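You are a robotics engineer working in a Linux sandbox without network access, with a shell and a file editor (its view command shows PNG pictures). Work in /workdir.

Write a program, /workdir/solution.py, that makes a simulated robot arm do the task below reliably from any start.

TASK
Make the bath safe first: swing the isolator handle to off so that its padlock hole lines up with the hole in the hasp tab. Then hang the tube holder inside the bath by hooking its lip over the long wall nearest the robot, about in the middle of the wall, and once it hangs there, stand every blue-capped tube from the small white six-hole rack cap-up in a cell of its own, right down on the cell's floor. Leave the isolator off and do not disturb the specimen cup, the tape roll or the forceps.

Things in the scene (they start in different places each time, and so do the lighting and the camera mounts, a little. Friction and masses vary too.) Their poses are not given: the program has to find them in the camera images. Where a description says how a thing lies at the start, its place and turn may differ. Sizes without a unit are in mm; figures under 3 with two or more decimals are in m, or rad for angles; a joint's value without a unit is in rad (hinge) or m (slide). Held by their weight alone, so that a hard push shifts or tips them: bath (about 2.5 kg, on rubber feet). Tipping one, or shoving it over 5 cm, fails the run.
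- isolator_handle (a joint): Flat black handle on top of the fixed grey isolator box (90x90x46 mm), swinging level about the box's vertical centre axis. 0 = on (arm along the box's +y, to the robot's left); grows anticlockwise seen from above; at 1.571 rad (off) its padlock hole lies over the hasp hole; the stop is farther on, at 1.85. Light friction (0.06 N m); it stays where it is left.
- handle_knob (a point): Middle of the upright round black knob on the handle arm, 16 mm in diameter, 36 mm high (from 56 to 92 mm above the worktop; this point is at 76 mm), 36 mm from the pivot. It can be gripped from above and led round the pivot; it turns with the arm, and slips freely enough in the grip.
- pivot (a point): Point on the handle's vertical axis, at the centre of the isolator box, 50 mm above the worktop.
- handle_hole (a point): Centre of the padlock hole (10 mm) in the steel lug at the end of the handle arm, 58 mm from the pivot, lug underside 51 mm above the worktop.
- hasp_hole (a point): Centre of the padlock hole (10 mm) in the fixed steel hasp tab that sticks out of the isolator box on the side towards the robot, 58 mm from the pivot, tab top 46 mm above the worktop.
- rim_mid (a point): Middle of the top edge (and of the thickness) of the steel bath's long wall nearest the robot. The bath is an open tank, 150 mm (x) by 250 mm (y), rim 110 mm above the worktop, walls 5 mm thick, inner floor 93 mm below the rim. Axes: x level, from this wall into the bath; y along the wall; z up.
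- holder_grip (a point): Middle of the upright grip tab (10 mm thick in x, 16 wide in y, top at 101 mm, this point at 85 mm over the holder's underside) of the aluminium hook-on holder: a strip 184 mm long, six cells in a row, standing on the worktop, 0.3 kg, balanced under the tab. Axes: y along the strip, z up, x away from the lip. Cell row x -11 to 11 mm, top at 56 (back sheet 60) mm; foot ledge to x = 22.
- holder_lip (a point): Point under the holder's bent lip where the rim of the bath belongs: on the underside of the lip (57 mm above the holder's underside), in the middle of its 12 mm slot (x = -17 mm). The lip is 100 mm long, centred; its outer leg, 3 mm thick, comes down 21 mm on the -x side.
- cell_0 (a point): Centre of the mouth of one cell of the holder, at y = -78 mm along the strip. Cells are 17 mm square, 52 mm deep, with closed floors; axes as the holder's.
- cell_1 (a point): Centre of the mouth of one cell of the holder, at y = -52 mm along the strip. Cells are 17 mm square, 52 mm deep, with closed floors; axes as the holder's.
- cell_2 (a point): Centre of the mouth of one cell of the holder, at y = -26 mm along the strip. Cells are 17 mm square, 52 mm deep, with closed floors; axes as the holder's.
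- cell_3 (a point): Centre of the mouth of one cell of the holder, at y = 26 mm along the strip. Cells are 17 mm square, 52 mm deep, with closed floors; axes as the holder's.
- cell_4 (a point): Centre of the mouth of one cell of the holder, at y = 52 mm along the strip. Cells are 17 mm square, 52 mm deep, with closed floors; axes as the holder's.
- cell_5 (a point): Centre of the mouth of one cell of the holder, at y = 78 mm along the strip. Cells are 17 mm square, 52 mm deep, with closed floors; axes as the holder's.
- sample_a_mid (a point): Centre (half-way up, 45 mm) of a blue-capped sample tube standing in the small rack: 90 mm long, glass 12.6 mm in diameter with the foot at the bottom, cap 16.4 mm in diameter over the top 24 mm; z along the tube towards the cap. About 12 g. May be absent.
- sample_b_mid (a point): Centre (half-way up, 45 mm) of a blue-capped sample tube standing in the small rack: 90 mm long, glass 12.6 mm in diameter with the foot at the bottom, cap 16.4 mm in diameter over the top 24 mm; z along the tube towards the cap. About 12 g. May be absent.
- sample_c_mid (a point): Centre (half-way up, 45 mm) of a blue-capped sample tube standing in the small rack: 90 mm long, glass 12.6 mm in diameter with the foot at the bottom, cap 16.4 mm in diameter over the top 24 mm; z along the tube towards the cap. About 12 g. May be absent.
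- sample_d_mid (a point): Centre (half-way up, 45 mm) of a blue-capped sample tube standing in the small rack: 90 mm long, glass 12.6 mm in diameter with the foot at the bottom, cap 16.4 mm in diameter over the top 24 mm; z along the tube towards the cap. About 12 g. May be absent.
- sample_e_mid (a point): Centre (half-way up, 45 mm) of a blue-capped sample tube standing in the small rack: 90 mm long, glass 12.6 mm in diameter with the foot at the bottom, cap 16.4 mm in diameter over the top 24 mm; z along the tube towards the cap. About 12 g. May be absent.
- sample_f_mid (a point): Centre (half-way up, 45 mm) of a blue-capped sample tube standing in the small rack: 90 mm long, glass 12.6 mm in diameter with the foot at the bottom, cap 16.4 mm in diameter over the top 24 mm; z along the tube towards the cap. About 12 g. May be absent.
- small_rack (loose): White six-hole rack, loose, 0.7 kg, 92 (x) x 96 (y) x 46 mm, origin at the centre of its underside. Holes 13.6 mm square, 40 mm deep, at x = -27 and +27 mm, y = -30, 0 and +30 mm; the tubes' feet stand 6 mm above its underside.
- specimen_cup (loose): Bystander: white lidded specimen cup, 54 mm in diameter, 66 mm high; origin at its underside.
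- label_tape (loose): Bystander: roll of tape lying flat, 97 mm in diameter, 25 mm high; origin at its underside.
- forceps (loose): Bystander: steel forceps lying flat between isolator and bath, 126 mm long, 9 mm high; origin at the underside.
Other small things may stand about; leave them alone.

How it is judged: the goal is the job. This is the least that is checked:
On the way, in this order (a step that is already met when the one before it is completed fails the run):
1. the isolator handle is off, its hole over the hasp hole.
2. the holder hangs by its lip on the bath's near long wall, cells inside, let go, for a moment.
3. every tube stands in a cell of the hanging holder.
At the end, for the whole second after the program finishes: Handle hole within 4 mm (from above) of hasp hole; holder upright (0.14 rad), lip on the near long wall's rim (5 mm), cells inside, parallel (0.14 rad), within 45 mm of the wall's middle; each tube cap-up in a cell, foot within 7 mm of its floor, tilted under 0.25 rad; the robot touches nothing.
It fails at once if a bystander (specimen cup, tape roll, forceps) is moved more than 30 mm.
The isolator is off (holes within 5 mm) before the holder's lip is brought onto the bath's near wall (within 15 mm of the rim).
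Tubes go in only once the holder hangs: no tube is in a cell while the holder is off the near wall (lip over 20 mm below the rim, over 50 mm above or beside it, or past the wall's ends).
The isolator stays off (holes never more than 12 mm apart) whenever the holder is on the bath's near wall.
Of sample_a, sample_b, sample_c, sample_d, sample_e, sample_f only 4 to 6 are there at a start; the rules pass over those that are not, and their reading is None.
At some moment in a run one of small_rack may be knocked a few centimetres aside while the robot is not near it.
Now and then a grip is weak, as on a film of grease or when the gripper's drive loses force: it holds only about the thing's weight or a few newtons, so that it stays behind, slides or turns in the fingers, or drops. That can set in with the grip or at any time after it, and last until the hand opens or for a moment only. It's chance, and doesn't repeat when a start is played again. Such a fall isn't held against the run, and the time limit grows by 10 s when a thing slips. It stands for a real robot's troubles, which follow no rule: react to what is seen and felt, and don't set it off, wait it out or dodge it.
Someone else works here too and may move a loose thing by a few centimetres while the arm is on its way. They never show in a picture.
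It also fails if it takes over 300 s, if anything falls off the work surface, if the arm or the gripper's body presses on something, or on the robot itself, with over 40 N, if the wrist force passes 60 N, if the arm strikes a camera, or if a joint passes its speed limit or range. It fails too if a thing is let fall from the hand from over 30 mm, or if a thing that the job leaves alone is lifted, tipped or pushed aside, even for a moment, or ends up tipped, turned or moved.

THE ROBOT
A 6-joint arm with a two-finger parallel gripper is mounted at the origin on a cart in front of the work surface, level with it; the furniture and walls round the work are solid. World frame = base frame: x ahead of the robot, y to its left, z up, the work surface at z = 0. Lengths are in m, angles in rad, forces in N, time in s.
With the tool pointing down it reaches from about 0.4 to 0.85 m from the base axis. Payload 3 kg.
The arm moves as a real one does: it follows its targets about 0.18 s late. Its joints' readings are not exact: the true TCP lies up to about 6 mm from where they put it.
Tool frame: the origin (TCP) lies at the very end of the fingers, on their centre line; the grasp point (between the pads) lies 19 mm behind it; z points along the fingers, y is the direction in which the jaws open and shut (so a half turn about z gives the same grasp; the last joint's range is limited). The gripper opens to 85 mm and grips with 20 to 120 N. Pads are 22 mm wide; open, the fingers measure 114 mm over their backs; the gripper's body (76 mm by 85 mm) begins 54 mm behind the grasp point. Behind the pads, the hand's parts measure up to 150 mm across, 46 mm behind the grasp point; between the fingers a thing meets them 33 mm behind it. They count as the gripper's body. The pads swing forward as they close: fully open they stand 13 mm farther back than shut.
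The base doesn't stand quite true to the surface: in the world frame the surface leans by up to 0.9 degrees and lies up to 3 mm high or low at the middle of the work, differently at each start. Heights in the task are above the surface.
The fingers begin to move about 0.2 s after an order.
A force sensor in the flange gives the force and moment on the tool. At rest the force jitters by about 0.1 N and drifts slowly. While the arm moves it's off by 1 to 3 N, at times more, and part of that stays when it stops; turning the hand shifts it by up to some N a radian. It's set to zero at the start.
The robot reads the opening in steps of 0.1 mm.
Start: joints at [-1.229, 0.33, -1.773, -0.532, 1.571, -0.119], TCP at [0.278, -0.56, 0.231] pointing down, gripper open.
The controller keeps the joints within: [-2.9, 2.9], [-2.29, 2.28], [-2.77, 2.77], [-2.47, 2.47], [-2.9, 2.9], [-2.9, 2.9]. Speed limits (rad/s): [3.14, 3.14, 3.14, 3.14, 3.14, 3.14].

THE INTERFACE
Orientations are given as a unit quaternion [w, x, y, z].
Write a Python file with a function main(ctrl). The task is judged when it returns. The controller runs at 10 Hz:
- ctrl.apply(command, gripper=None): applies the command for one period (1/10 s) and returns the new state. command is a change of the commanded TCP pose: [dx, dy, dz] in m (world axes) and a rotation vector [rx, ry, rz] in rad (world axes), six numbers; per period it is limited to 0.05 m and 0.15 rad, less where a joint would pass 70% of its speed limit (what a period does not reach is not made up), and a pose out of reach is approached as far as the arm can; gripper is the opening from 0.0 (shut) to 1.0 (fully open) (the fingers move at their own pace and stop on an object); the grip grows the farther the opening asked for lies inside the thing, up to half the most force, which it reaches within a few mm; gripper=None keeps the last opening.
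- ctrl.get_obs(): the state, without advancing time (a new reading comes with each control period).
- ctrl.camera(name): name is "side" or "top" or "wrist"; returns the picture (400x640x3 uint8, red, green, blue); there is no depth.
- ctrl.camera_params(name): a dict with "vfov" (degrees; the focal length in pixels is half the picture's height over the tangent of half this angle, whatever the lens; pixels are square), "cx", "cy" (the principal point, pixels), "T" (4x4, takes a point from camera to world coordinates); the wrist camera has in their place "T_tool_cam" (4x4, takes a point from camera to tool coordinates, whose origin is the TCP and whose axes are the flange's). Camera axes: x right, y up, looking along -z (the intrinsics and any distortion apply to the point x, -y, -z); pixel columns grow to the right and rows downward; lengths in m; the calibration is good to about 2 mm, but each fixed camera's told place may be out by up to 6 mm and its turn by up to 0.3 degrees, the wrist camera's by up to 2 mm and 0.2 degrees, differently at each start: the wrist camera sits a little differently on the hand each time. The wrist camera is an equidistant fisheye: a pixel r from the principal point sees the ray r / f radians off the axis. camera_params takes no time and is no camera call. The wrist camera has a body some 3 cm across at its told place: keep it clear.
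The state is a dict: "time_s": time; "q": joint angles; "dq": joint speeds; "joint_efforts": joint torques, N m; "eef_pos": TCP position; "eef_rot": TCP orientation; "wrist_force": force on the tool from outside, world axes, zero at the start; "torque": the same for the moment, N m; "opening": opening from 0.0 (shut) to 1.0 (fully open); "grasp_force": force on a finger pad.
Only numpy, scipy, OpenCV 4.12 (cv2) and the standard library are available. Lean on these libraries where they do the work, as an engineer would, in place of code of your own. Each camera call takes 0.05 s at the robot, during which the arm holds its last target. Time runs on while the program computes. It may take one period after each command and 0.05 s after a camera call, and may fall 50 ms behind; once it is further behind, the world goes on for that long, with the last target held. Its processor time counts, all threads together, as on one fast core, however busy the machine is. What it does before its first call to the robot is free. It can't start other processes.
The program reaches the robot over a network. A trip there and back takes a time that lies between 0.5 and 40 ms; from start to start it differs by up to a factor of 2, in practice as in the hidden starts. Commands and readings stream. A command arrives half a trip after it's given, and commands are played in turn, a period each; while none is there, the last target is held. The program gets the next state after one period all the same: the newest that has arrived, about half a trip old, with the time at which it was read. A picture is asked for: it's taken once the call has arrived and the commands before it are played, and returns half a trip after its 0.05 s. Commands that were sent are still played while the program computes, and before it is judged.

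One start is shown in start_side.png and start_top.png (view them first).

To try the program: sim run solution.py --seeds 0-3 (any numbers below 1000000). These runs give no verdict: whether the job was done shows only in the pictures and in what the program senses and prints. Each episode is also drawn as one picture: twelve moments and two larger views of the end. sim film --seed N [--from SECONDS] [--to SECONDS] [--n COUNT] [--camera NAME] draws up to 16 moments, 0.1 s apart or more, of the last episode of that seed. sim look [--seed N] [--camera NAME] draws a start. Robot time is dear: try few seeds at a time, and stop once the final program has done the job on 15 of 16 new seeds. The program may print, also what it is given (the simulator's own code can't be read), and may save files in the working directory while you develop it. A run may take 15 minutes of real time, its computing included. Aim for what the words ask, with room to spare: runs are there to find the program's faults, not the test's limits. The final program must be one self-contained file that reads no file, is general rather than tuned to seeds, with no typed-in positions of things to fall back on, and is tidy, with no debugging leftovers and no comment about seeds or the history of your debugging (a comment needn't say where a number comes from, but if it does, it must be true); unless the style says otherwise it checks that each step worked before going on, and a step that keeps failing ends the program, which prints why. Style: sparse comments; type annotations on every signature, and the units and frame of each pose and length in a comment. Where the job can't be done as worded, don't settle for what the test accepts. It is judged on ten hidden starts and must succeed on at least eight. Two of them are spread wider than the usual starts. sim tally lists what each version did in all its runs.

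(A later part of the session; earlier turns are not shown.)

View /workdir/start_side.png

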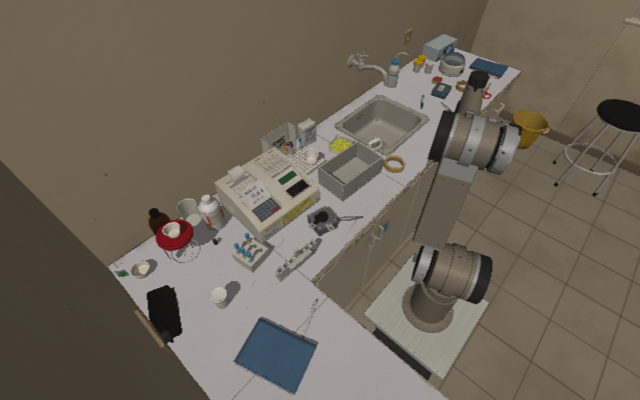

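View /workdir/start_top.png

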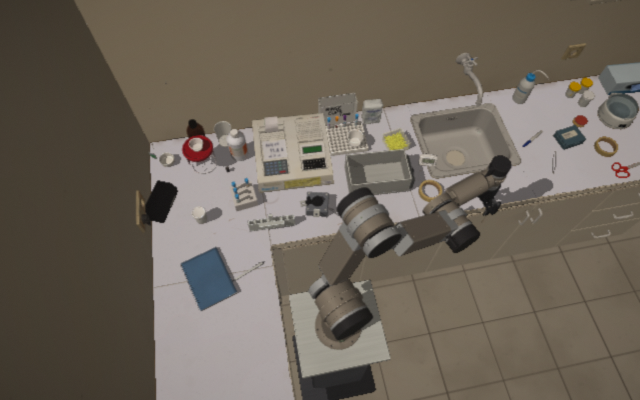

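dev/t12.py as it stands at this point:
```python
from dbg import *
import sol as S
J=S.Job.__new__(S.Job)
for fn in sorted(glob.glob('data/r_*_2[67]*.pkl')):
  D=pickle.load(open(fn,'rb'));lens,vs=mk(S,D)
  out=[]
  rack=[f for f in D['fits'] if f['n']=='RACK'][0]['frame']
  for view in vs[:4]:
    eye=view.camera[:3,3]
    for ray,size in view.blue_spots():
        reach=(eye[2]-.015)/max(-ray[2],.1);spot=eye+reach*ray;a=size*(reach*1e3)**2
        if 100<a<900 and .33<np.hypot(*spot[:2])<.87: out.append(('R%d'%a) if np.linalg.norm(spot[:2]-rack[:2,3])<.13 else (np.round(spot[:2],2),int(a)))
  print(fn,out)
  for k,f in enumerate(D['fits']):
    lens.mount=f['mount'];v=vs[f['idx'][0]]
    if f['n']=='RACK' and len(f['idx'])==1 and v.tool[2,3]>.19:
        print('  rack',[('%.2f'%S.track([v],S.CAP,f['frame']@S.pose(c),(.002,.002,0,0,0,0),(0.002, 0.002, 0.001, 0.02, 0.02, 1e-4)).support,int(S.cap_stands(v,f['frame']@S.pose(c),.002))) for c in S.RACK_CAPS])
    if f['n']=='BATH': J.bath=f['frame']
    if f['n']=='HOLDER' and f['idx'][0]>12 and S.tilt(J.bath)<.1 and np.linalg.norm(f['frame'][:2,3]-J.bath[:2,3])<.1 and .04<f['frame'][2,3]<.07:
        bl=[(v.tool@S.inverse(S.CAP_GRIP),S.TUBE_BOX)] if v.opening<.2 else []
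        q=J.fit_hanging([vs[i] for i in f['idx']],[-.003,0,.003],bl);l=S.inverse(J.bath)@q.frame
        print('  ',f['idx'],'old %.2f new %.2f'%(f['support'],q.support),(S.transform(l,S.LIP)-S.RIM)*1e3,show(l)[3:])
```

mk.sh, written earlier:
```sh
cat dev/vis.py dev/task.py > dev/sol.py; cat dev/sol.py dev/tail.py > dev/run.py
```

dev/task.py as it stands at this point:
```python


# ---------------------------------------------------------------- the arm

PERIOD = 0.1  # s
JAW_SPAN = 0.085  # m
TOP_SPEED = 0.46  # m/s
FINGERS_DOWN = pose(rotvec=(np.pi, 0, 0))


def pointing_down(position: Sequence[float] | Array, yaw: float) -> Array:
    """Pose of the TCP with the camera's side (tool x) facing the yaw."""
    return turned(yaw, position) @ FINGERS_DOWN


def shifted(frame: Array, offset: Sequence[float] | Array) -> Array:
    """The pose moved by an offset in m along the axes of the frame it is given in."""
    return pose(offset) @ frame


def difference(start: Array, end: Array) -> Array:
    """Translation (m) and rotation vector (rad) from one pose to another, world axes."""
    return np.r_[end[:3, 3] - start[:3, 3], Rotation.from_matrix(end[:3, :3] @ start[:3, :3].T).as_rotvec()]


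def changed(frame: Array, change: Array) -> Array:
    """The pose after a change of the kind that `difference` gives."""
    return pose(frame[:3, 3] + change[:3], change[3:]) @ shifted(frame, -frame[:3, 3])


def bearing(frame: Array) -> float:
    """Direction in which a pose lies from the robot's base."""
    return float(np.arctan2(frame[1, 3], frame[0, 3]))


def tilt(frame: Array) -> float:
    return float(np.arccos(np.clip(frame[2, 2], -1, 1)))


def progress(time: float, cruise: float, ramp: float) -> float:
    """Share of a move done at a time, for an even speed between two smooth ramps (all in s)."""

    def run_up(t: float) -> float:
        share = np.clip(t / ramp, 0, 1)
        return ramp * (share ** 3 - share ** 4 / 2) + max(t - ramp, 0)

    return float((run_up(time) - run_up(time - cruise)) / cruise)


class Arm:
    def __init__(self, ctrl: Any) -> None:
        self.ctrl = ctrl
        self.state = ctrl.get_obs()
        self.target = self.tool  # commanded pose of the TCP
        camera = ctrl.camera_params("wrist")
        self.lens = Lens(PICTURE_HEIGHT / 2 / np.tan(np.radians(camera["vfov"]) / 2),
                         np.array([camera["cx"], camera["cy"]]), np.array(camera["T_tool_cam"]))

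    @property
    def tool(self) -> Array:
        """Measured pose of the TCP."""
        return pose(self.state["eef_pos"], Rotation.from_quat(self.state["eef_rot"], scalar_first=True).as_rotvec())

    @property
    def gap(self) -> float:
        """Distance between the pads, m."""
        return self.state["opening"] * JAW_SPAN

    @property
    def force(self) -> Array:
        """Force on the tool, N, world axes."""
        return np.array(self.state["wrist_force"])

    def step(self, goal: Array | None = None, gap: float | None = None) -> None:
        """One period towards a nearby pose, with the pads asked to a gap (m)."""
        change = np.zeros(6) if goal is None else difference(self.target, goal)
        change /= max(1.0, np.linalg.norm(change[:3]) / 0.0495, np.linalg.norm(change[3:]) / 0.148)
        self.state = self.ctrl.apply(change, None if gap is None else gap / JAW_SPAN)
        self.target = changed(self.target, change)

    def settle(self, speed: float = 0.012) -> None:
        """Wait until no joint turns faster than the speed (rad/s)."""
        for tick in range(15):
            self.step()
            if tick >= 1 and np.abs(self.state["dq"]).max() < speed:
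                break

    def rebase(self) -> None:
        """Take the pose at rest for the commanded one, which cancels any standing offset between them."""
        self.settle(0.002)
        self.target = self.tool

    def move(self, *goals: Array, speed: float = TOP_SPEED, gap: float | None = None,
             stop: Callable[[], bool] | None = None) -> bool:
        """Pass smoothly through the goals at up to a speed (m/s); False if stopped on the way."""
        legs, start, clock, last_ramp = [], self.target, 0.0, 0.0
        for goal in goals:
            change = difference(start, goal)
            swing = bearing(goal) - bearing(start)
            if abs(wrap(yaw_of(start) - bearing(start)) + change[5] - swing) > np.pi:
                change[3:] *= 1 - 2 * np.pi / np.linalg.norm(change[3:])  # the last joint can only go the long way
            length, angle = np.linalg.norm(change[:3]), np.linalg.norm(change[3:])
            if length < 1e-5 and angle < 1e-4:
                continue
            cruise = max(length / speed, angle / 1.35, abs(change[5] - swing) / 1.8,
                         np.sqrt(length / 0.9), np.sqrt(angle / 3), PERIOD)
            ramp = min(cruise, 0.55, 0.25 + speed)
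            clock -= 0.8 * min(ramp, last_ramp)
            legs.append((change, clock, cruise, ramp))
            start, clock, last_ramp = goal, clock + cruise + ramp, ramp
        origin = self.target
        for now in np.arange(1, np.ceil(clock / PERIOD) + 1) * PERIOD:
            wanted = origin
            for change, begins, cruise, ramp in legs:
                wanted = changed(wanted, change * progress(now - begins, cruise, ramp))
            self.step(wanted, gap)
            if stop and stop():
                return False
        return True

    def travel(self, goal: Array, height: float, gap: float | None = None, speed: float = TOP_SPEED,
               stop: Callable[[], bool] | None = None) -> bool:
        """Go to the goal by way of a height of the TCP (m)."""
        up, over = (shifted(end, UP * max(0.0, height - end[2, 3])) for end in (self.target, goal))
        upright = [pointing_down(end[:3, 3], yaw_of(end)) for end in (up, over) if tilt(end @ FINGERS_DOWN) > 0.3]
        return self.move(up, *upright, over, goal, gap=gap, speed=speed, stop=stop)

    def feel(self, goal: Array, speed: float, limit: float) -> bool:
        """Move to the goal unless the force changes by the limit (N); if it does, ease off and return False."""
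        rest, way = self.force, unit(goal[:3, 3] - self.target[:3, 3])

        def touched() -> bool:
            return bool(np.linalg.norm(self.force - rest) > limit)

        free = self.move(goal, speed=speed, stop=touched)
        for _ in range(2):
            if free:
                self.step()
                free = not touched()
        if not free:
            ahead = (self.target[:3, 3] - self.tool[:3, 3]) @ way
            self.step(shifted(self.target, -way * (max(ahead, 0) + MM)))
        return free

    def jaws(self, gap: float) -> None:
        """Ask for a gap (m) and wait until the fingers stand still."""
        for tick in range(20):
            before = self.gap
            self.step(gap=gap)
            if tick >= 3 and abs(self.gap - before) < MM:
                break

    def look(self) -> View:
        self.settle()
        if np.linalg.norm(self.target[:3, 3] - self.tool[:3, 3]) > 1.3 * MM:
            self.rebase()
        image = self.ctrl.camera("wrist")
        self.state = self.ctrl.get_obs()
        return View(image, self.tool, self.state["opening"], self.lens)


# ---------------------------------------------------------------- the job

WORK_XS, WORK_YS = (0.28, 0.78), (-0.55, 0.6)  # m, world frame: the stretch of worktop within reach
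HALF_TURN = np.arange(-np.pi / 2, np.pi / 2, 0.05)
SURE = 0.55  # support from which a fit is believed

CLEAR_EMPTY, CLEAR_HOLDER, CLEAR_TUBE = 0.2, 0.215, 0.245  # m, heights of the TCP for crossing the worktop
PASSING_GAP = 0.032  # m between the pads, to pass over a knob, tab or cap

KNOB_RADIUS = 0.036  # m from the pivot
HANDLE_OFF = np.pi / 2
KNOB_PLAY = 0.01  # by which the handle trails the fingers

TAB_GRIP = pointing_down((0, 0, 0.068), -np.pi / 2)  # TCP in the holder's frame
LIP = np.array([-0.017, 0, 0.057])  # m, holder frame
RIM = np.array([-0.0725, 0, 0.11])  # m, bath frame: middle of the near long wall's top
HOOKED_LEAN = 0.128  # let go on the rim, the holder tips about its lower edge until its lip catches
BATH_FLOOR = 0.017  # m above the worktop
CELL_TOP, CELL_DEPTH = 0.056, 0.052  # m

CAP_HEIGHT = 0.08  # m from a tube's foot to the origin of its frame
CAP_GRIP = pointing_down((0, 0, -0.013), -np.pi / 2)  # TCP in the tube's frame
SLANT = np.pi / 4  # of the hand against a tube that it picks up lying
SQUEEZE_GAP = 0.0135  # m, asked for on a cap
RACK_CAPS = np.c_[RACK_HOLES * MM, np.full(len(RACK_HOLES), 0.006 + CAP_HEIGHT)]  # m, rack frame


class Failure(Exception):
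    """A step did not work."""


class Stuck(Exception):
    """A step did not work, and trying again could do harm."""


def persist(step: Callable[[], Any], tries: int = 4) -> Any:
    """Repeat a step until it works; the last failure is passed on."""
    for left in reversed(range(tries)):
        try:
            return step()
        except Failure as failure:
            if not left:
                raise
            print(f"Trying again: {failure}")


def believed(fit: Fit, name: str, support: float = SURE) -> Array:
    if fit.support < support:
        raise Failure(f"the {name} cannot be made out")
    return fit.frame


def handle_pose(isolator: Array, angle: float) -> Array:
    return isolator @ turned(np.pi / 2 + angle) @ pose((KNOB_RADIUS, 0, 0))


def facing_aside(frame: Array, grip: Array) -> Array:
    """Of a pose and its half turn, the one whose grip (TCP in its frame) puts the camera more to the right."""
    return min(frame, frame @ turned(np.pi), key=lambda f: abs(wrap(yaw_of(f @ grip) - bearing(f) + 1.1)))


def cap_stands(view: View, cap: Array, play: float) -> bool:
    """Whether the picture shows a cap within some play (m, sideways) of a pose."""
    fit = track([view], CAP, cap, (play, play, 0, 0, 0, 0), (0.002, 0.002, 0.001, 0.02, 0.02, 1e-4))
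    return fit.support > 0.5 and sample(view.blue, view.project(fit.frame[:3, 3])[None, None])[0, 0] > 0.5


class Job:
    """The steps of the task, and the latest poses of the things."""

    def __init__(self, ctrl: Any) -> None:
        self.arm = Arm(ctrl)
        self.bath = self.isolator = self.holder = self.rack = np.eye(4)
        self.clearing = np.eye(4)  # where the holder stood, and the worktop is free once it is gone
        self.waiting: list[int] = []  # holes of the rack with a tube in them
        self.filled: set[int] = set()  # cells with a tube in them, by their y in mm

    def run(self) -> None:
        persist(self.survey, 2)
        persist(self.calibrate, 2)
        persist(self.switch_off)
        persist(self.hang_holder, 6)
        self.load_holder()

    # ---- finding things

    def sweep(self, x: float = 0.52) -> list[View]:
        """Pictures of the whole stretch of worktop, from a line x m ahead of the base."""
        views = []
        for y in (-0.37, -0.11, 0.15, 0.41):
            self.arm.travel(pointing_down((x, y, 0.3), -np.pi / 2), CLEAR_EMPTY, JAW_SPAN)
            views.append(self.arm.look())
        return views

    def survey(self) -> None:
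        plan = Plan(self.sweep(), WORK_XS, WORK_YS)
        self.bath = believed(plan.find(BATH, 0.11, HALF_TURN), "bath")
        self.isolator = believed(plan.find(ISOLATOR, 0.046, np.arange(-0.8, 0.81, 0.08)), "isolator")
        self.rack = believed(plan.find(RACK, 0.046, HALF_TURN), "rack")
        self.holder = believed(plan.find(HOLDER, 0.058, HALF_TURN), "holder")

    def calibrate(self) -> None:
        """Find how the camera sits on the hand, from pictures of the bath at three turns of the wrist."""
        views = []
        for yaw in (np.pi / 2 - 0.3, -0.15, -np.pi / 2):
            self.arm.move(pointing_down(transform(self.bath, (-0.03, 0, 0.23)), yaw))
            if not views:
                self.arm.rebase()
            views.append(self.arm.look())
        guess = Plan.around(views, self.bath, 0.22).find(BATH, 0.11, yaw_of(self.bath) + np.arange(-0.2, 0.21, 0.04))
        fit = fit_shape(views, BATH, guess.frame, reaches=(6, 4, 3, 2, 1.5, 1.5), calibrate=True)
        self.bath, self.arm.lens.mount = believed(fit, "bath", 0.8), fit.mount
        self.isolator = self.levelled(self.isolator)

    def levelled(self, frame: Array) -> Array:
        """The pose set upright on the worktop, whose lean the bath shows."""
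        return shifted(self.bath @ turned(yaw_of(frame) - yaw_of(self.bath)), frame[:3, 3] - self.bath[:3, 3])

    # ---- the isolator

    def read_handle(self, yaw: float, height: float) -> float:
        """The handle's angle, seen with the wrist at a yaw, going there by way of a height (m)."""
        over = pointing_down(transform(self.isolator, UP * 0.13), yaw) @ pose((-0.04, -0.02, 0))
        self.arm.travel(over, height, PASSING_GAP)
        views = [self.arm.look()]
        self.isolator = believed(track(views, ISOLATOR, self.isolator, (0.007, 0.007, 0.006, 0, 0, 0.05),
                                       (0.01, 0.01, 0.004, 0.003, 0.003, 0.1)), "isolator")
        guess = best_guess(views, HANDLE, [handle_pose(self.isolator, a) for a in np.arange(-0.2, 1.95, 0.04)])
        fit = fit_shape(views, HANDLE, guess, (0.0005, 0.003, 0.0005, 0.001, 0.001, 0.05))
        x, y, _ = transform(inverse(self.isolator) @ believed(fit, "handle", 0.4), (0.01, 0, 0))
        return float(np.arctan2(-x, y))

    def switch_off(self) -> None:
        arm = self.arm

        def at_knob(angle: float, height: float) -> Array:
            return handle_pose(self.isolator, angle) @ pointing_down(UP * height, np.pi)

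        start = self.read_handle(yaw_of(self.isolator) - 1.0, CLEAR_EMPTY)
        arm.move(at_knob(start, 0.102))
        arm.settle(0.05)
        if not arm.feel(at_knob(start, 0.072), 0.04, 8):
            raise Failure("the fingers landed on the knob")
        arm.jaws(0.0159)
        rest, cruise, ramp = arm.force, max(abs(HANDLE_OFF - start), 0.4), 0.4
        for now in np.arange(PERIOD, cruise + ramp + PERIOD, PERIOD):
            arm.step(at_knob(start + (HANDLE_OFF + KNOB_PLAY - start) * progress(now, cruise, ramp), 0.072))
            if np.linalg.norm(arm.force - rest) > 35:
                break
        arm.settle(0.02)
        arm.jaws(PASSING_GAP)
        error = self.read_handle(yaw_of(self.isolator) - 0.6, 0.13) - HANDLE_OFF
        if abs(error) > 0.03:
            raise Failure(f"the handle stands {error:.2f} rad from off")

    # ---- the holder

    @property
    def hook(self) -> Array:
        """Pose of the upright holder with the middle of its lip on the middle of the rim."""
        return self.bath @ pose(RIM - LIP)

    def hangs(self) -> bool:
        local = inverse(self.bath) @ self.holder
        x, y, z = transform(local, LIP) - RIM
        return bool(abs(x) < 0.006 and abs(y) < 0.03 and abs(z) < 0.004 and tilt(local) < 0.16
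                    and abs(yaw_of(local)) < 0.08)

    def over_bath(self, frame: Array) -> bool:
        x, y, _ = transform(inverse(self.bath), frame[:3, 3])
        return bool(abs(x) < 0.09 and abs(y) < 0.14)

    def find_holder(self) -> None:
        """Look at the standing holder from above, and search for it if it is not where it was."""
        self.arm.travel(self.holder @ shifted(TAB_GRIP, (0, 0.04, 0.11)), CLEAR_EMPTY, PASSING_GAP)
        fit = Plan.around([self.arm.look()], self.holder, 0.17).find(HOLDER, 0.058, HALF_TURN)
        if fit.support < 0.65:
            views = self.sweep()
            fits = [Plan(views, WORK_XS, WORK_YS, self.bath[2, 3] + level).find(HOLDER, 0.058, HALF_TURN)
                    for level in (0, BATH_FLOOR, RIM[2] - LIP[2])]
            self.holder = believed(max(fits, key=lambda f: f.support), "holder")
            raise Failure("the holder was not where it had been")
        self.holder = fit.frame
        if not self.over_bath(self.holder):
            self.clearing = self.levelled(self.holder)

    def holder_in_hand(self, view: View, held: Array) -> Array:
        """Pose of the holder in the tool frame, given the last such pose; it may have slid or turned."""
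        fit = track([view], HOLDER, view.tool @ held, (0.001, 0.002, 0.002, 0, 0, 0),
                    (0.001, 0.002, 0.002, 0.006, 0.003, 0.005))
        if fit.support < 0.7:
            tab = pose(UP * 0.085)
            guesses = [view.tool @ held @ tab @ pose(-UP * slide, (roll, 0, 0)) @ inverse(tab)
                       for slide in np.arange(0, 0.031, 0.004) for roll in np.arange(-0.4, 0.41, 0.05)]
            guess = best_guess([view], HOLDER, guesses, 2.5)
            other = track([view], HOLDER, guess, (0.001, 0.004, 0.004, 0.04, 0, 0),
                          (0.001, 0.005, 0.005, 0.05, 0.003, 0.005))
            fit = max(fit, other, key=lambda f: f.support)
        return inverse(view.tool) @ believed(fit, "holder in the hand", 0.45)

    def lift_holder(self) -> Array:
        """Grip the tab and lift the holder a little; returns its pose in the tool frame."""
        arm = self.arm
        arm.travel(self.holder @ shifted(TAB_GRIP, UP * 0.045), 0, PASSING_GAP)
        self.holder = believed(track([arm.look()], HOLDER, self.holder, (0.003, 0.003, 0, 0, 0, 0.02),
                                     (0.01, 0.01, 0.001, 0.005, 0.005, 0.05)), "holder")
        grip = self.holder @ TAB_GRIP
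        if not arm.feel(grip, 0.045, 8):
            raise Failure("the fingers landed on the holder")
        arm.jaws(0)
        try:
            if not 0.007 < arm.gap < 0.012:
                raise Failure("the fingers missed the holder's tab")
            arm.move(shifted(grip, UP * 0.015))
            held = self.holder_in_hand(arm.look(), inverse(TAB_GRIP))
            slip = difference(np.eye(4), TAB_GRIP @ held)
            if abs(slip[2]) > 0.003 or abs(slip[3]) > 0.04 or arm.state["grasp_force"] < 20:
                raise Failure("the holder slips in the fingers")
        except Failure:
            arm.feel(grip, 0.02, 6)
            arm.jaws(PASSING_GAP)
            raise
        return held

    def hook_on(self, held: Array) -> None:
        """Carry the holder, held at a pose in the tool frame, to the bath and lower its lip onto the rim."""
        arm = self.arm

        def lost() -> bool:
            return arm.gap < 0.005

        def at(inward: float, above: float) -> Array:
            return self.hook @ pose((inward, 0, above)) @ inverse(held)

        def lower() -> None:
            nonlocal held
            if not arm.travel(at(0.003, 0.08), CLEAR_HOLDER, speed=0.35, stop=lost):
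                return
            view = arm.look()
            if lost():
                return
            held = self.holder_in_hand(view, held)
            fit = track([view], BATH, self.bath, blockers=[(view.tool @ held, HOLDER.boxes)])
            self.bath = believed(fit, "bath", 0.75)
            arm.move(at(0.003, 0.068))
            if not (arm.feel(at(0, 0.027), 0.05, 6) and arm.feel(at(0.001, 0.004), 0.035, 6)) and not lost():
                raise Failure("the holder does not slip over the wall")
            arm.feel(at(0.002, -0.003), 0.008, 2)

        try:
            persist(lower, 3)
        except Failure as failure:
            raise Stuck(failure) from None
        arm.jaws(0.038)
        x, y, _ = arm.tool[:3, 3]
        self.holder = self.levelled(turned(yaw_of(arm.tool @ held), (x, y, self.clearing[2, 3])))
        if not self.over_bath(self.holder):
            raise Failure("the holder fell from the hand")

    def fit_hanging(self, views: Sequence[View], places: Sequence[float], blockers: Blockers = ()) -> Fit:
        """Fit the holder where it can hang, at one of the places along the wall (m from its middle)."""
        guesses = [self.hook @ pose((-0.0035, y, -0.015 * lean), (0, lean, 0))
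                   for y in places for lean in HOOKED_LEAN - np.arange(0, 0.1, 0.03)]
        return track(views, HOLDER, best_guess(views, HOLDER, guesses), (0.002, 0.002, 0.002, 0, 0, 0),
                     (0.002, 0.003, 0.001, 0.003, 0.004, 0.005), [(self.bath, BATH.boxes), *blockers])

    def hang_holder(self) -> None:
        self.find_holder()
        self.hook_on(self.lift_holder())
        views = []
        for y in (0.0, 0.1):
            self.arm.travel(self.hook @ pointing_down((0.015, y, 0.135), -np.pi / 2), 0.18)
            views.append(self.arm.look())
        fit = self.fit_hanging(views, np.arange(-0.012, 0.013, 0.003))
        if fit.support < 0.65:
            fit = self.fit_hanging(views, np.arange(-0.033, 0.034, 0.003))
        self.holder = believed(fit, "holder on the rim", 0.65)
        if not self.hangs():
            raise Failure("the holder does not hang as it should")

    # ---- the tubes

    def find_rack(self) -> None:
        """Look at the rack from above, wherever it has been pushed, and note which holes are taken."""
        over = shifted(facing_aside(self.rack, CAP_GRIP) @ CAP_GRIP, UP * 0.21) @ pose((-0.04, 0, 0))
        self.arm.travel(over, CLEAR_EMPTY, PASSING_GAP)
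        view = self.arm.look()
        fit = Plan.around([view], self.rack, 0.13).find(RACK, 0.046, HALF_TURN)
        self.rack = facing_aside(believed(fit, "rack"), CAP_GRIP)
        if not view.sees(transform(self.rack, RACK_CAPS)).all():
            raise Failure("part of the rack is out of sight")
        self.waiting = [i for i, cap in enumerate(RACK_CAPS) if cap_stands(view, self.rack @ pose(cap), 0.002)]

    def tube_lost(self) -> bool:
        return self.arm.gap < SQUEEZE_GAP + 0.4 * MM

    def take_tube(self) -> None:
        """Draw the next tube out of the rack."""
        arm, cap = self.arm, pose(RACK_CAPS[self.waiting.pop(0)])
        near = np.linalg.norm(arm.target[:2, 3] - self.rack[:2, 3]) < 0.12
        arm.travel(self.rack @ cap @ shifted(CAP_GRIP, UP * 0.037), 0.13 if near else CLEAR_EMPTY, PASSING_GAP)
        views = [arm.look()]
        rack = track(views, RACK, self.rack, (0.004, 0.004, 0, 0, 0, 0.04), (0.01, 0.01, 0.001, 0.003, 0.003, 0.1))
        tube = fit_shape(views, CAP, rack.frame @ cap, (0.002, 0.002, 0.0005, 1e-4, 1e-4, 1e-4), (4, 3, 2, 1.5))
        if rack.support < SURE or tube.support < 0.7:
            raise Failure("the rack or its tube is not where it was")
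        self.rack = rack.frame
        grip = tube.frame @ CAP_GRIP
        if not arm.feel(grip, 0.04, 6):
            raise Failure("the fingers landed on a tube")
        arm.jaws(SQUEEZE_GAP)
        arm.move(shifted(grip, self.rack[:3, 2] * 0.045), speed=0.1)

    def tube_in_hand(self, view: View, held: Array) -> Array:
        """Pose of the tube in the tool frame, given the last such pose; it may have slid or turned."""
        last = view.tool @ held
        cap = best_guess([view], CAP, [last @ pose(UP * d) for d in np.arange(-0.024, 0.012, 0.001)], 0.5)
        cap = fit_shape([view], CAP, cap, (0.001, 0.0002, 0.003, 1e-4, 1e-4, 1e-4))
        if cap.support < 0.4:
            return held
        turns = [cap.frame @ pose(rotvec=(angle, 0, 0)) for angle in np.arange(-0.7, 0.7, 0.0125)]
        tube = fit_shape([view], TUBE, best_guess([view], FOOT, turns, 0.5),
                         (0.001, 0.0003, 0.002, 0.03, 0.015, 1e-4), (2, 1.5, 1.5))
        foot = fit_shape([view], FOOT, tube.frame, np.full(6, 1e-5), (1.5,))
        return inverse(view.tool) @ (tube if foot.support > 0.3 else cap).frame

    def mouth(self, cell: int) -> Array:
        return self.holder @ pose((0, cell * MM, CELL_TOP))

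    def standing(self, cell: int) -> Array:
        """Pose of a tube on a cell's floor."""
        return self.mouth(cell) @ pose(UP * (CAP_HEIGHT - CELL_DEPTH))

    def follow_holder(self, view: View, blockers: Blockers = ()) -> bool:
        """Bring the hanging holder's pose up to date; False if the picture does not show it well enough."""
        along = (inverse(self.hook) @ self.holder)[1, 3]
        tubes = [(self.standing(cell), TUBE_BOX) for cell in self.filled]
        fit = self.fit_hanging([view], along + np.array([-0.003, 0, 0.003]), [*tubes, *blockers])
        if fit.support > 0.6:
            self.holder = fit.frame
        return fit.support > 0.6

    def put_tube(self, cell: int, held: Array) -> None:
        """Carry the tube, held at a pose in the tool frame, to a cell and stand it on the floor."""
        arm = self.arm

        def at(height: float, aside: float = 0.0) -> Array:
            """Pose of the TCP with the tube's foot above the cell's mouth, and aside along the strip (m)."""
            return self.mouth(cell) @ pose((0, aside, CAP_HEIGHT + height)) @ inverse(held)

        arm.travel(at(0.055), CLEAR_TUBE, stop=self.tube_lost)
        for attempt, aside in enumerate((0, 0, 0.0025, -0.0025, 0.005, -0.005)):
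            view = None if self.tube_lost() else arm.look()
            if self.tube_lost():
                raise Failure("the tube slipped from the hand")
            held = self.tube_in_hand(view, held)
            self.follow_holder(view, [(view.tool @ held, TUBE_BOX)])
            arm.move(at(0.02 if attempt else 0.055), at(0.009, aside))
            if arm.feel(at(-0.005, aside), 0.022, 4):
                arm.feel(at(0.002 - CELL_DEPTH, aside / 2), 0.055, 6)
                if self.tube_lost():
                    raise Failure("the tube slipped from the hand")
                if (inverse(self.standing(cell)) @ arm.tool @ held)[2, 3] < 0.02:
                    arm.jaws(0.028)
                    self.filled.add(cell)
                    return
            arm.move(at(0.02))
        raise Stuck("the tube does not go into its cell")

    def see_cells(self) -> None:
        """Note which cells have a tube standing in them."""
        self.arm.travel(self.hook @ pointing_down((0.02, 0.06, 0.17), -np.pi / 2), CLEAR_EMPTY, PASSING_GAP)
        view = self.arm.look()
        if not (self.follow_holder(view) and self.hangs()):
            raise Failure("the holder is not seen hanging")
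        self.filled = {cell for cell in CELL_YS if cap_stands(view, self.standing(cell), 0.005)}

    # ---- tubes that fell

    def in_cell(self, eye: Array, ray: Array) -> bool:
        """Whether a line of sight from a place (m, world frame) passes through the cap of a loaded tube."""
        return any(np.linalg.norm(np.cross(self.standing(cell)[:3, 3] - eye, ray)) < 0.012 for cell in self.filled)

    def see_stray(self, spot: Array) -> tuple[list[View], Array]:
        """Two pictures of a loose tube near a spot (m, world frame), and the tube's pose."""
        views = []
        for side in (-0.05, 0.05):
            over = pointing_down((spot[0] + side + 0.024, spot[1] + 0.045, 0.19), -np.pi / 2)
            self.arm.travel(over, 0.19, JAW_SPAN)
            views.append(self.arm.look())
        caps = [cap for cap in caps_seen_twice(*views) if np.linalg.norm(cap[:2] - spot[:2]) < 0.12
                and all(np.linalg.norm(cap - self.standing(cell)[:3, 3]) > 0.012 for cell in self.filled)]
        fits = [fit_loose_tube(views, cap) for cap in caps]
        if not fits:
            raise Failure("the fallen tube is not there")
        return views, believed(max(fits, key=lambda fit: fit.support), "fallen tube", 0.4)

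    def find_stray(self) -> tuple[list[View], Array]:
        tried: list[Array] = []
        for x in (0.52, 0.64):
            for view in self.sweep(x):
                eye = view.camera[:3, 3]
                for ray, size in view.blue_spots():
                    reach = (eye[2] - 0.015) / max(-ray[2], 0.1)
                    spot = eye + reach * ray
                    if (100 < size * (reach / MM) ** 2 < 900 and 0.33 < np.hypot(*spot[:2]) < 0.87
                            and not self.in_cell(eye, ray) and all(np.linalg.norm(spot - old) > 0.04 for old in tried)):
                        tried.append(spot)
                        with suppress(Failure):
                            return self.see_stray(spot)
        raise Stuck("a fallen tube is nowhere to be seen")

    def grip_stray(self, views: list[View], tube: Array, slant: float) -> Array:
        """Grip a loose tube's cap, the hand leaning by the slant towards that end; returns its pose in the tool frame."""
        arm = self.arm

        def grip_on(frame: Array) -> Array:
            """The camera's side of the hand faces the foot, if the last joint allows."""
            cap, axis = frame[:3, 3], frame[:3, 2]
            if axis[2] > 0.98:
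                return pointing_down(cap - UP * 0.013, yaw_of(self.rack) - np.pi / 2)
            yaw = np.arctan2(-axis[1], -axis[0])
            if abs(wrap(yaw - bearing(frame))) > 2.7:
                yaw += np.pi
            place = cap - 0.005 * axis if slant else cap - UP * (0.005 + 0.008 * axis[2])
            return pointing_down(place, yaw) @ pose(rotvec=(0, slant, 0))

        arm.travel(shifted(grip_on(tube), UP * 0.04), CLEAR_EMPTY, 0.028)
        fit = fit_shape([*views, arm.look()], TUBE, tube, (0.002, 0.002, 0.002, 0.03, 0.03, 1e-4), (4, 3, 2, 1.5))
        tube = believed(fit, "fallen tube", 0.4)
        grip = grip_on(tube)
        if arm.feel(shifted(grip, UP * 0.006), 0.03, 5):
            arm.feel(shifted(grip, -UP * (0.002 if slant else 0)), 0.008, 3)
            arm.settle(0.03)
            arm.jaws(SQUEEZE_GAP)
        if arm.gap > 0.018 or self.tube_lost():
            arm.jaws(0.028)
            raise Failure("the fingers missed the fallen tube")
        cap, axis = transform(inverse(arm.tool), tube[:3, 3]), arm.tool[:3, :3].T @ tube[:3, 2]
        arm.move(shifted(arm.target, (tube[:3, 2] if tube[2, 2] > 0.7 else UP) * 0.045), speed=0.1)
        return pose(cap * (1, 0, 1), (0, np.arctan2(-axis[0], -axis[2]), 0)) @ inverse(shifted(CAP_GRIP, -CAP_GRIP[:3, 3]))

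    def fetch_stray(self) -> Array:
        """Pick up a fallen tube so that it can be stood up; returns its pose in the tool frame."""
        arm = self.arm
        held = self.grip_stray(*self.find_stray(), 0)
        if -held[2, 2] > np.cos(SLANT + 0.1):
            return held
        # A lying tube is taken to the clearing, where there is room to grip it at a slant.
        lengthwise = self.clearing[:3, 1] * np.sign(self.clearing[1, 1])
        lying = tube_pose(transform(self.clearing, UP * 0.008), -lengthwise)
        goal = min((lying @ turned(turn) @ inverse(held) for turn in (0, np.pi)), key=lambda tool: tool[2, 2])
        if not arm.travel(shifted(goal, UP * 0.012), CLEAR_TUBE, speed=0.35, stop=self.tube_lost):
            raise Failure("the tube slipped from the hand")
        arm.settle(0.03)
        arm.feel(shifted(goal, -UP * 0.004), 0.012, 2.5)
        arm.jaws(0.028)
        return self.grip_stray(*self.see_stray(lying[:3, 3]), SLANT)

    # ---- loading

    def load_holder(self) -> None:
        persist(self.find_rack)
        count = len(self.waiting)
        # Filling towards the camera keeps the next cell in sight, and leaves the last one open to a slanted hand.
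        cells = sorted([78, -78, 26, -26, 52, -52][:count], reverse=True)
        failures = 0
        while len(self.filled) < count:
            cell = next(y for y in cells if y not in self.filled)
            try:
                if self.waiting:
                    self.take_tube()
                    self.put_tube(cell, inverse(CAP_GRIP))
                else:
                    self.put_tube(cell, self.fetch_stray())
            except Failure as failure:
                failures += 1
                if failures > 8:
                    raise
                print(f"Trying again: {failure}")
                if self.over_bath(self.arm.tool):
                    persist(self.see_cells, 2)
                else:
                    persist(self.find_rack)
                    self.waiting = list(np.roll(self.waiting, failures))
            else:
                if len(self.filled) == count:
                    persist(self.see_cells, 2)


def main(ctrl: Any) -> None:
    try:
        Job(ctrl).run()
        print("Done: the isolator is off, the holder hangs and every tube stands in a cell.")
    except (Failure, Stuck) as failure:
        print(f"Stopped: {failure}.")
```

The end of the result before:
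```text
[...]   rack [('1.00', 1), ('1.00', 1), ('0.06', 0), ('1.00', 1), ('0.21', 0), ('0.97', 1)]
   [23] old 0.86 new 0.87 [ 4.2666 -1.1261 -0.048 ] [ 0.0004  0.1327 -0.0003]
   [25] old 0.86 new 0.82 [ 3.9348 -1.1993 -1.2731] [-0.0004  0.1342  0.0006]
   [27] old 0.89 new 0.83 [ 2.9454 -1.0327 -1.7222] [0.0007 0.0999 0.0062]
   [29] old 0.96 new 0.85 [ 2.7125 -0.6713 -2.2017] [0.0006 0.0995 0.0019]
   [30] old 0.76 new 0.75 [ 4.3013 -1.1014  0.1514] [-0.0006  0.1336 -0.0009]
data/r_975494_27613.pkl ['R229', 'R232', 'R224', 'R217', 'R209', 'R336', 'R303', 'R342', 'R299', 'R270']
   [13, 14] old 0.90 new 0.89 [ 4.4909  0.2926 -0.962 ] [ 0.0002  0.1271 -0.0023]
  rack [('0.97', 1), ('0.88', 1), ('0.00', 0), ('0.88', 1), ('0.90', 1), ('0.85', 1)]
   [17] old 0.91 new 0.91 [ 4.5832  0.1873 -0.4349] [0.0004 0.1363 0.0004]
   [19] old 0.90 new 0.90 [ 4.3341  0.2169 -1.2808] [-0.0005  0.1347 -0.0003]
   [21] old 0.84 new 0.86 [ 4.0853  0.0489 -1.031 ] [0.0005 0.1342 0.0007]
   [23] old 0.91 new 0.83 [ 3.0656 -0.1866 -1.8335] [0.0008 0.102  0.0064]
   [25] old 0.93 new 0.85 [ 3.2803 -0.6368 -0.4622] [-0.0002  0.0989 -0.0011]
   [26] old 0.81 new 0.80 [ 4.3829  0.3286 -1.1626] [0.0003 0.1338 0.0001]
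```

```bash
cd /workdir && python3 - <<'E'
s=open('dev/task.py').read()
def rep(a,b,new):
    global s
    i=s.index(a);j=s.index(b,i);s=s[:i]+new+s[j:]
rep("        guesses = [self.hook @ pose((-0.0035","    def hang_holder",'''        fits = []
        for lean in (HOOKED_LEAN, 0.09, 0.05):
            guesses = [self.hook @ pose((-0.0035, y, -0.015 * lean), (0, lean, 0)) for y in places]
            fits.append(track(views, HOLDER, best_guess(views, HOLDER, guesses, 2.5), (0.0025, 0.004, 0.002, 0, 0, 0),
                              (0.002, 0.003, 0.001, 0.003, 0.004, 0.004), [(self.bath, BATH.boxes), *blockers]))
            if fits[-1].support > 0.75:
                break
        return max(fits, key=lambda fit: fit.support)

''')
s=s.replace("along + np.array([-0.003, 0, 0.003])","[along]")
s=s.replace('''        persist(self.find_rack)
        count = len(self.waiting)
''','''        count = persist(self.count_tubes)
''')
s=s.replace('''    def tube_lost(''','''    def count_tubes(self) -> int:
        self.find_rack()
        if len(self.waiting) < 4:
            raise Failure("fewer than four tubes are seen in the rack")
        return len(self.waiting)

    def tube_lost(''')
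s=s.replace("@ inverse(shifted(CAP_GRIP, -CAP_GRIP[:3, 3]))","@ inverse(ALONG_STRIP)")
s=s.replace("TAB_GRIP = pointing_down((0, 0, 0.068), -np.pi / 2)","ALONG_STRIP = pointing_down((0, 0, 0), -np.pi / 2)  # the hand with its jaws along x and its camera towards -y\nTAB_GRIP = shifted(ALONG_STRIP, UP * 0.068)")
s=s.replace("CAP_GRIP = pointing_down((0, 0, -0.013), -np.pi / 2)","CAP_GRIP = shifted(ALONG_STRIP, UP * -0.013)")
open('dev/task.py','w').write(s)
E
sh dev/mk.sh; python3 dev/t12.py | grep old | awk '{print $(NF-1), $0}' | cut -c1-70 | awk '{printf "%s | ", $0; if(NR%2==0) print ""}'; cat > dev/exp2.py <<'E'

def dev_hook(r):
    import os
    for k,T in enumerate(DROPS):
        try: os.close(os.open('data/lock_%s_%d'%(TAG,k),os.O_CREAT|os.O_EXCL)); break
        except FileExistsError: pass
    print('drop after',T)
    st=dict(n=0,t=None,g=None,done=False);ap=r.apply
    def apply(c,g=None):
        now=r.log[-1]['time_s'] if r.log else 0
        if g is not None:
            if abs(g*85-13.5)<.01 and st['t'] is None: st['t']=now
            st['g']=g
        if st['t'] and not st['done'] and now>st['t']+T:
            if now<st['t']+T+.15: g=0.23
            else: g=st['g'];st['done']=True;print('dropped at',r.log[-1]['eef_pos'])
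        return ap(c,g)
    r.apply=apply
E
(cat dev/sol.py dev/exp2.py; echo "DROPS=(1.3,2.2,2.7,3.2);TAG='a'"; cat dev/tail.py) > dev/run2.py; time sim run dev/run2.py --seeds 5-8
```

```text
0.1294    [13, 14] old 0.87 new 0.85 [ 3.8653 -0.2179 -0.2371] [ 0.002 | 0.1299    [17] old 0.84 new 0.85 [ 3.9145 -0.1401 -0.3443] [-0.0002  0 | 
0.1304    [21] old 0.87 new 0.90 [ 3.8488 -0.225  -0.3832] [0.0008 0.1 | 0.1314    [23] old 0.84 new 0.84 [ 3.7278 -0.4118 -1.1719] [ 0.0001  0 | 
0.1311    [25] old 0.80 new 0.80 [ 3.6247 -1.0625  1.0521] [ 0.0005  0 | 0.1283    [27] old 0.90 new 0.90 [ 3.1656 -1.1106 -0.082 ] [-0.0004  0 | 
0.1312    [30] old 0.79 new 0.79 [ 4.0745 -0.7168 -0.1635] [0.0007 0.1 | 0.1305    [13, 14] old 0.85 new 0.86 [ 4.4555 -0.1591 -0.8964] [ 0.000 | 
0.1339    [17] old 0.88 new 0.87 [ 4.5714 -0.3106 -0.2401] [-0.0003  0 | 0.1348    [18] old 0.82 new 0.80 [ 4.7723 -1.3023  1.3587] [ 0.0002  0 | 
0.1307    [13, 14] old 0.85 new 0.85 [ 4.4386 -0.0291 -0.3929] [ 0.000 | 0.001    [17] old 0.86 new 0.86 [ 4.3853 -0.4577 -0.1203] [0.0001 0.13 | 
0.1306    [21] old 0.86 new 0.81 [ 4.5863 -0.1772 -1.4967] [-0.0003  0 | 0.1291    [23] old 0.85 new 0.78 [ 4.5658 -0.2833 -1.6335] [-0.0005  0 | 
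0.1327    [25] old 0.91 new 0.91 [ 4.3318 -0.7053  0.2402] [-0.0001  0 | 0.13    [27] old 1.00 new 0.99 [ 3.167  -1.0363 -0.1707] [0.0005 0.13  | 
0.1288    [28] old 0.73 new 0.73 [ 4.2174 -0.4078 -0.1068] [0.0004 0.1 | 0.1052    [13, 14] old 0.93 new 0.79 [-1.6041 -0.04    0.715 ] [ 0.002 | 
0.0917    [17] old 0.94 new 0.90 [-1.349  -0.3238  0.1465] [0.001  0.0 | 0.1308    [21] old 0.58 new 0.91 [ 4.3622 -0.3915 -0.411 ] [-0.0008  0 | 
0.1268    [23] old 0.85 new 0.96 [ 4.0438 -0.3385 -2.0512] [ 0.0001  0 | 0.1293    [25] old 0.88 new 1.00 [ 3.7816 -1.3779  1.2669] [ 0.0005  0 | 
0.1264    [26] old 0.70 new 0.78 [ 4.6986  0.2658 -0.5674] [-0.0001  0 | -0.005    [13, 14] old 0.33 new 0.36 [ 3.7633 -7.2686  2.2306] [-0.000 | 
0.0351    [13, 14] old 0.84 new 0.82 [-2.1364 -2.4914  2.067 ] [-0.000 | 0.0956    [17] old 0.88 new 0.79 [-1.6564 -2.6223 -0.3414] [0.0001 0.0 | 
0.1279    [19] old 0.55 new 0.92 [ 4.1952 -2.3804 -0.4874] [-0.0003  0 | 0.1283    [20] old 0.53 new 0.84 [ 4.5271 -2.148  -1.6465] [-0.0005  0 | 
0.1275    [21] old 0.47 new 0.87 [ 4.3655 -2.2506 -1.0694] [-0.0005  0 | 0.1292    [22] old 0.52 new 0.87 [ 4.4203 -2.213  -1.3199] [0.0002 0.1 | 
0.1279    [13, 14] old 0.91 new 0.91 [ 4.9176 -0.6935 -1.2405] [-0.000 | 0.1359    [15] old 0.77 new 0.88 [ 4.7712 -1.0865 -0.4652] [-0.0007  0 | 
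0.1359    [15] old 0.68 new 0.88 [ 4.7712 -1.0865 -0.4652] [-0.0007  0 | 0.1281    [16] old 0.66 new 0.93 [ 4.1351 -0.7221 -1.169 ] [0.0001 0.1 | 
0.1272    [17] old 0.88 new 0.64 [3.7814 4.1147 2.6936] [-0.0003  0.12 | 0.127    [19, 20] old 0.84 new 0.85 [ 4.1381 -0.9819 -0.189 ] [ 0.     | 
0.1333    [23] old 0.86 new 0.87 [ 4.2961 -1.173   0.5772] [ 0.0002  0 | 0.1348    [25] old 0.86 new 0.81 [ 3.9915 -1.2309 -0.3704] [-0.0003  0 | 
0.1322    [27] old 0.89 new 0.88 [ 3.0856 -1.236  -0.2332] [0.0009 0.1 | 0.1299    [29] old 0.96 new 0.95 [ 2.6722 -0.5312 -2.1143] [0.0006 0.1 | 
0.1336    [30] old 0.76 new 0.76 [ 4.2967 -1.1167  0.1279] [-0.0006  0 | 0.1271    [13, 14] old 0.90 new 0.90 [ 4.4855  0.2934 -0.9788] [ 0.000 | 
0.1363    [17] old 0.91 new 0.91 [ 4.5824  0.1869 -0.4343] [0.0004 0.1 | 0.1347    [19] old 0.90 new 0.90 [ 4.3352  0.2152 -1.2766] [-0.0005  0 | 
0.1342    [21] old 0.84 new 0.86 [ 4.0863  0.0493 -1.0314] [0.0005 0.1 | 0.1323    [23] old 0.91 new 0.89 [ 3.3431 -0.6675  1.2354] [0.0009 0.1 | 
0.1298    [25] old 0.93 new 0.93 [ 3.0609  0.0569 -2.1081] [-0.0003  0 | 0.1338    [26] old 0.81 new 0.80 [ 4.3862  0.3297 -1.1422] [0.0003 0.1 | 
seed 5: ran (109.3 s, 2.27 s of it while the program computed)
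  peaks (forces smoothed over 0.04 s; joint_speed as a share of its limit): {'wrist_N': 11.52, 'joint_speed': 0.59}; upsets: ['small_rack knocked at 24.4 s']
  printed:
    0.0 drop after 2.7
    18.5 handle 0.016
    26.4 handle 1.568
    43.6 hang lip [ 4.407 -0.559 -0.791] tilt 0.130
    52.2 dropped at [ 0.599 -0.049  0.249]
    52.5 Trying again: the tube slipped from the hand
    53.8 hang lip [ 4.675 -0.798 -0.433] tilt 0.124
    107.8 Stopped: a fallen tube is nowhere to be seen.
    data/r_380940_28692 real 439 s 34 pictures; weak [] 0
seed 6: stopped at 131.44 s: the force at the wrist passed 60 N (131.44 s, 2.58 s of it while the program computed)
  peaks (forces smoothed over 0.04 s; joint_speed as a share of its limit): {'wrist_N': 84.53, 'joint_speed': 0.6}; upsets: ['small_rack knocked at 9.2 s']
  printed:
    0.0 drop after 2.2
    18.3 handle 0.243
    25.7 handle 1.593
    42.5 hang lip [ 4.719 -0.947 -1.501] tilt 0.127
    50.3 dropped at [0.563 0.231 0.25 ]
    50.6 Trying again: the tube slipped from the hand
    data/r_117011_28846 real 593 s 35 pictures; weak ['69.8(+1.5):14.7N/15.6', '69.9(+1.6):0.7N/16.2'] 2
seed 7: ran (142.05 s, 2.67 s of it while the program computed)
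  peaks (forces smoothed over 0.04 s; joint_speed as a share of its limit): {'wrist_N': 6.08, 'joint_speed': 0.59}; upsets: ['small_rack knocked at 14.6 s']
  printed:
    0.0 drop after 1.3
    18.2 handle 0.285
    25.6 handle 1.554
    43.2 hang lip [ 4.47  -0.888 -0.838] tilt 0.127
    50.2 dropped at [0.549 0.272 0.128]
    50.5 Trying again: the tube slipped from the hand
    140.5 hang lip [ 4.937 -0.755 -1.967] tilt 0.132
    140.5 Done: the isolator is off, the holder hangs and every tube stands in a cell.
    data/r_261749_28897 real 644 s 37 pictures; weak ['56.5(+1.8):7.0N/16.0', '56.6(+1.9):0.8N/16.2', '80.2(+0.6):7.7N/16.0', '80.2(+0.7):7.4N/16.0', '80.3(+0.8):7.5N/16.0', '80.5(+0.9):7.2N/16.0', '80.5(+1.0):6.2N/16.0', '80.7(+1.1):5.6N/16.0'] 70
seed 8: stopped at 246.05 s: the program stopped with an error, or used up its computing time (246.05 s, 2.67 s of it while the program computed)
  peaks (forces smoothed over 0.04 s; joint_speed as a share of its limit): {'wrist_N': 24.12, 'joint_speed': 0.59}; upsets: ['holder was moved 16 mm at 28.6 s', 'small_rack knocked at 29.2 s']
  printed:
    Traceback (most recent call last):
      File "/workdir/dev/run2.py", line 1334, in main
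        pickle.dump(dict(par=par,out=r.out,log=r.log,fits=r.fits),open(fn+'.pkl','wb'))
        ~~~~~~~~~~~^^^^^^^^^^^^^^^^^^^^^^^^^^^^^^^^^^^^^^^^^^^^^^^^^^^^^^^^^^^^^^^^^^^^
    OSError: [Errno 27] File too large
    0.0 drop after 3.2
    18.1 handle 0.038
    26.0 handle 1.545
    44.5 hang lip [ 4.782 -1.166 -1.112] tilt 0.128
    53.6 dropped at [ 0.529 -0.077  0.25 ]
    53.9 Trying again: the tube slipped from the hand
    54.9 hang lip [ 4.856 -1.35  -1.494] tilt 0.131
    109.6 Trying again: the fingers missed the fallen tube
    113.5 hang lip [ 4.967 -1.122 -1.639] tilt 0.132
    128.9 Trying again: the fingers missed the fallen tube
    132.9 hang lip [ 4.918 -1.092 -1.654] tilt 0.132
    148.3 Trying again: the fingers missed the fallen tube
    152.2 hang lip [ 4.967 -1.085 -1.723] tilt 0.129
    168.0 Trying again: the fingers missed the fallen tube
    172.2 hang lip [ 4.874 -1.228 -1.044] tilt 0.128
    187.9 Trying again: the fingers missed the fallen tube
    191.8 hang lip [ 4.968 -0.953 -0.885] tilt 0.130
    207.3 Trying again: the fingers missed the fallen tube
    211.3 hang lip [ 4.927 -0.916 -0.973] tilt 0.130
    226.8 Trying again: the fingers missed the fallen tube
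    230.7 hang lip [ 4.934 -0.702 -0.818] tilt 0.131
    246.0 Stopped: the fingers missed the fallen tube.
    data/r_304581_29253 real 1000 s 87 pictures; weak ['61.6(+2.0):19.2N/15.5', '61.8(+2.1):17.9N/15.5', '61.9(+2.2):17.9N/15.5', '62.0(+2.3):17.9N/15.5', '62.0(+2.4):17.9N/15.5', '62.1(+2.5):17.9N/15.5', '62.2(+2.6):17.9N/15.5', '62.4(+2.7):17.9N/15.5'] 56
seed 5 drawn, picture: /workdir/pics/film_26_5.png
seed 6 drawn, picture: /workdir/pics/film_26_6.png
seed 7 drawn, picture: /workdir/pics/film_26_7.png
seed 8 drawn, picture: /workdir/pics/film_26_8.png
4 run

real	17m26.654s
user	0m0.075s
sys	0m0.033s
```

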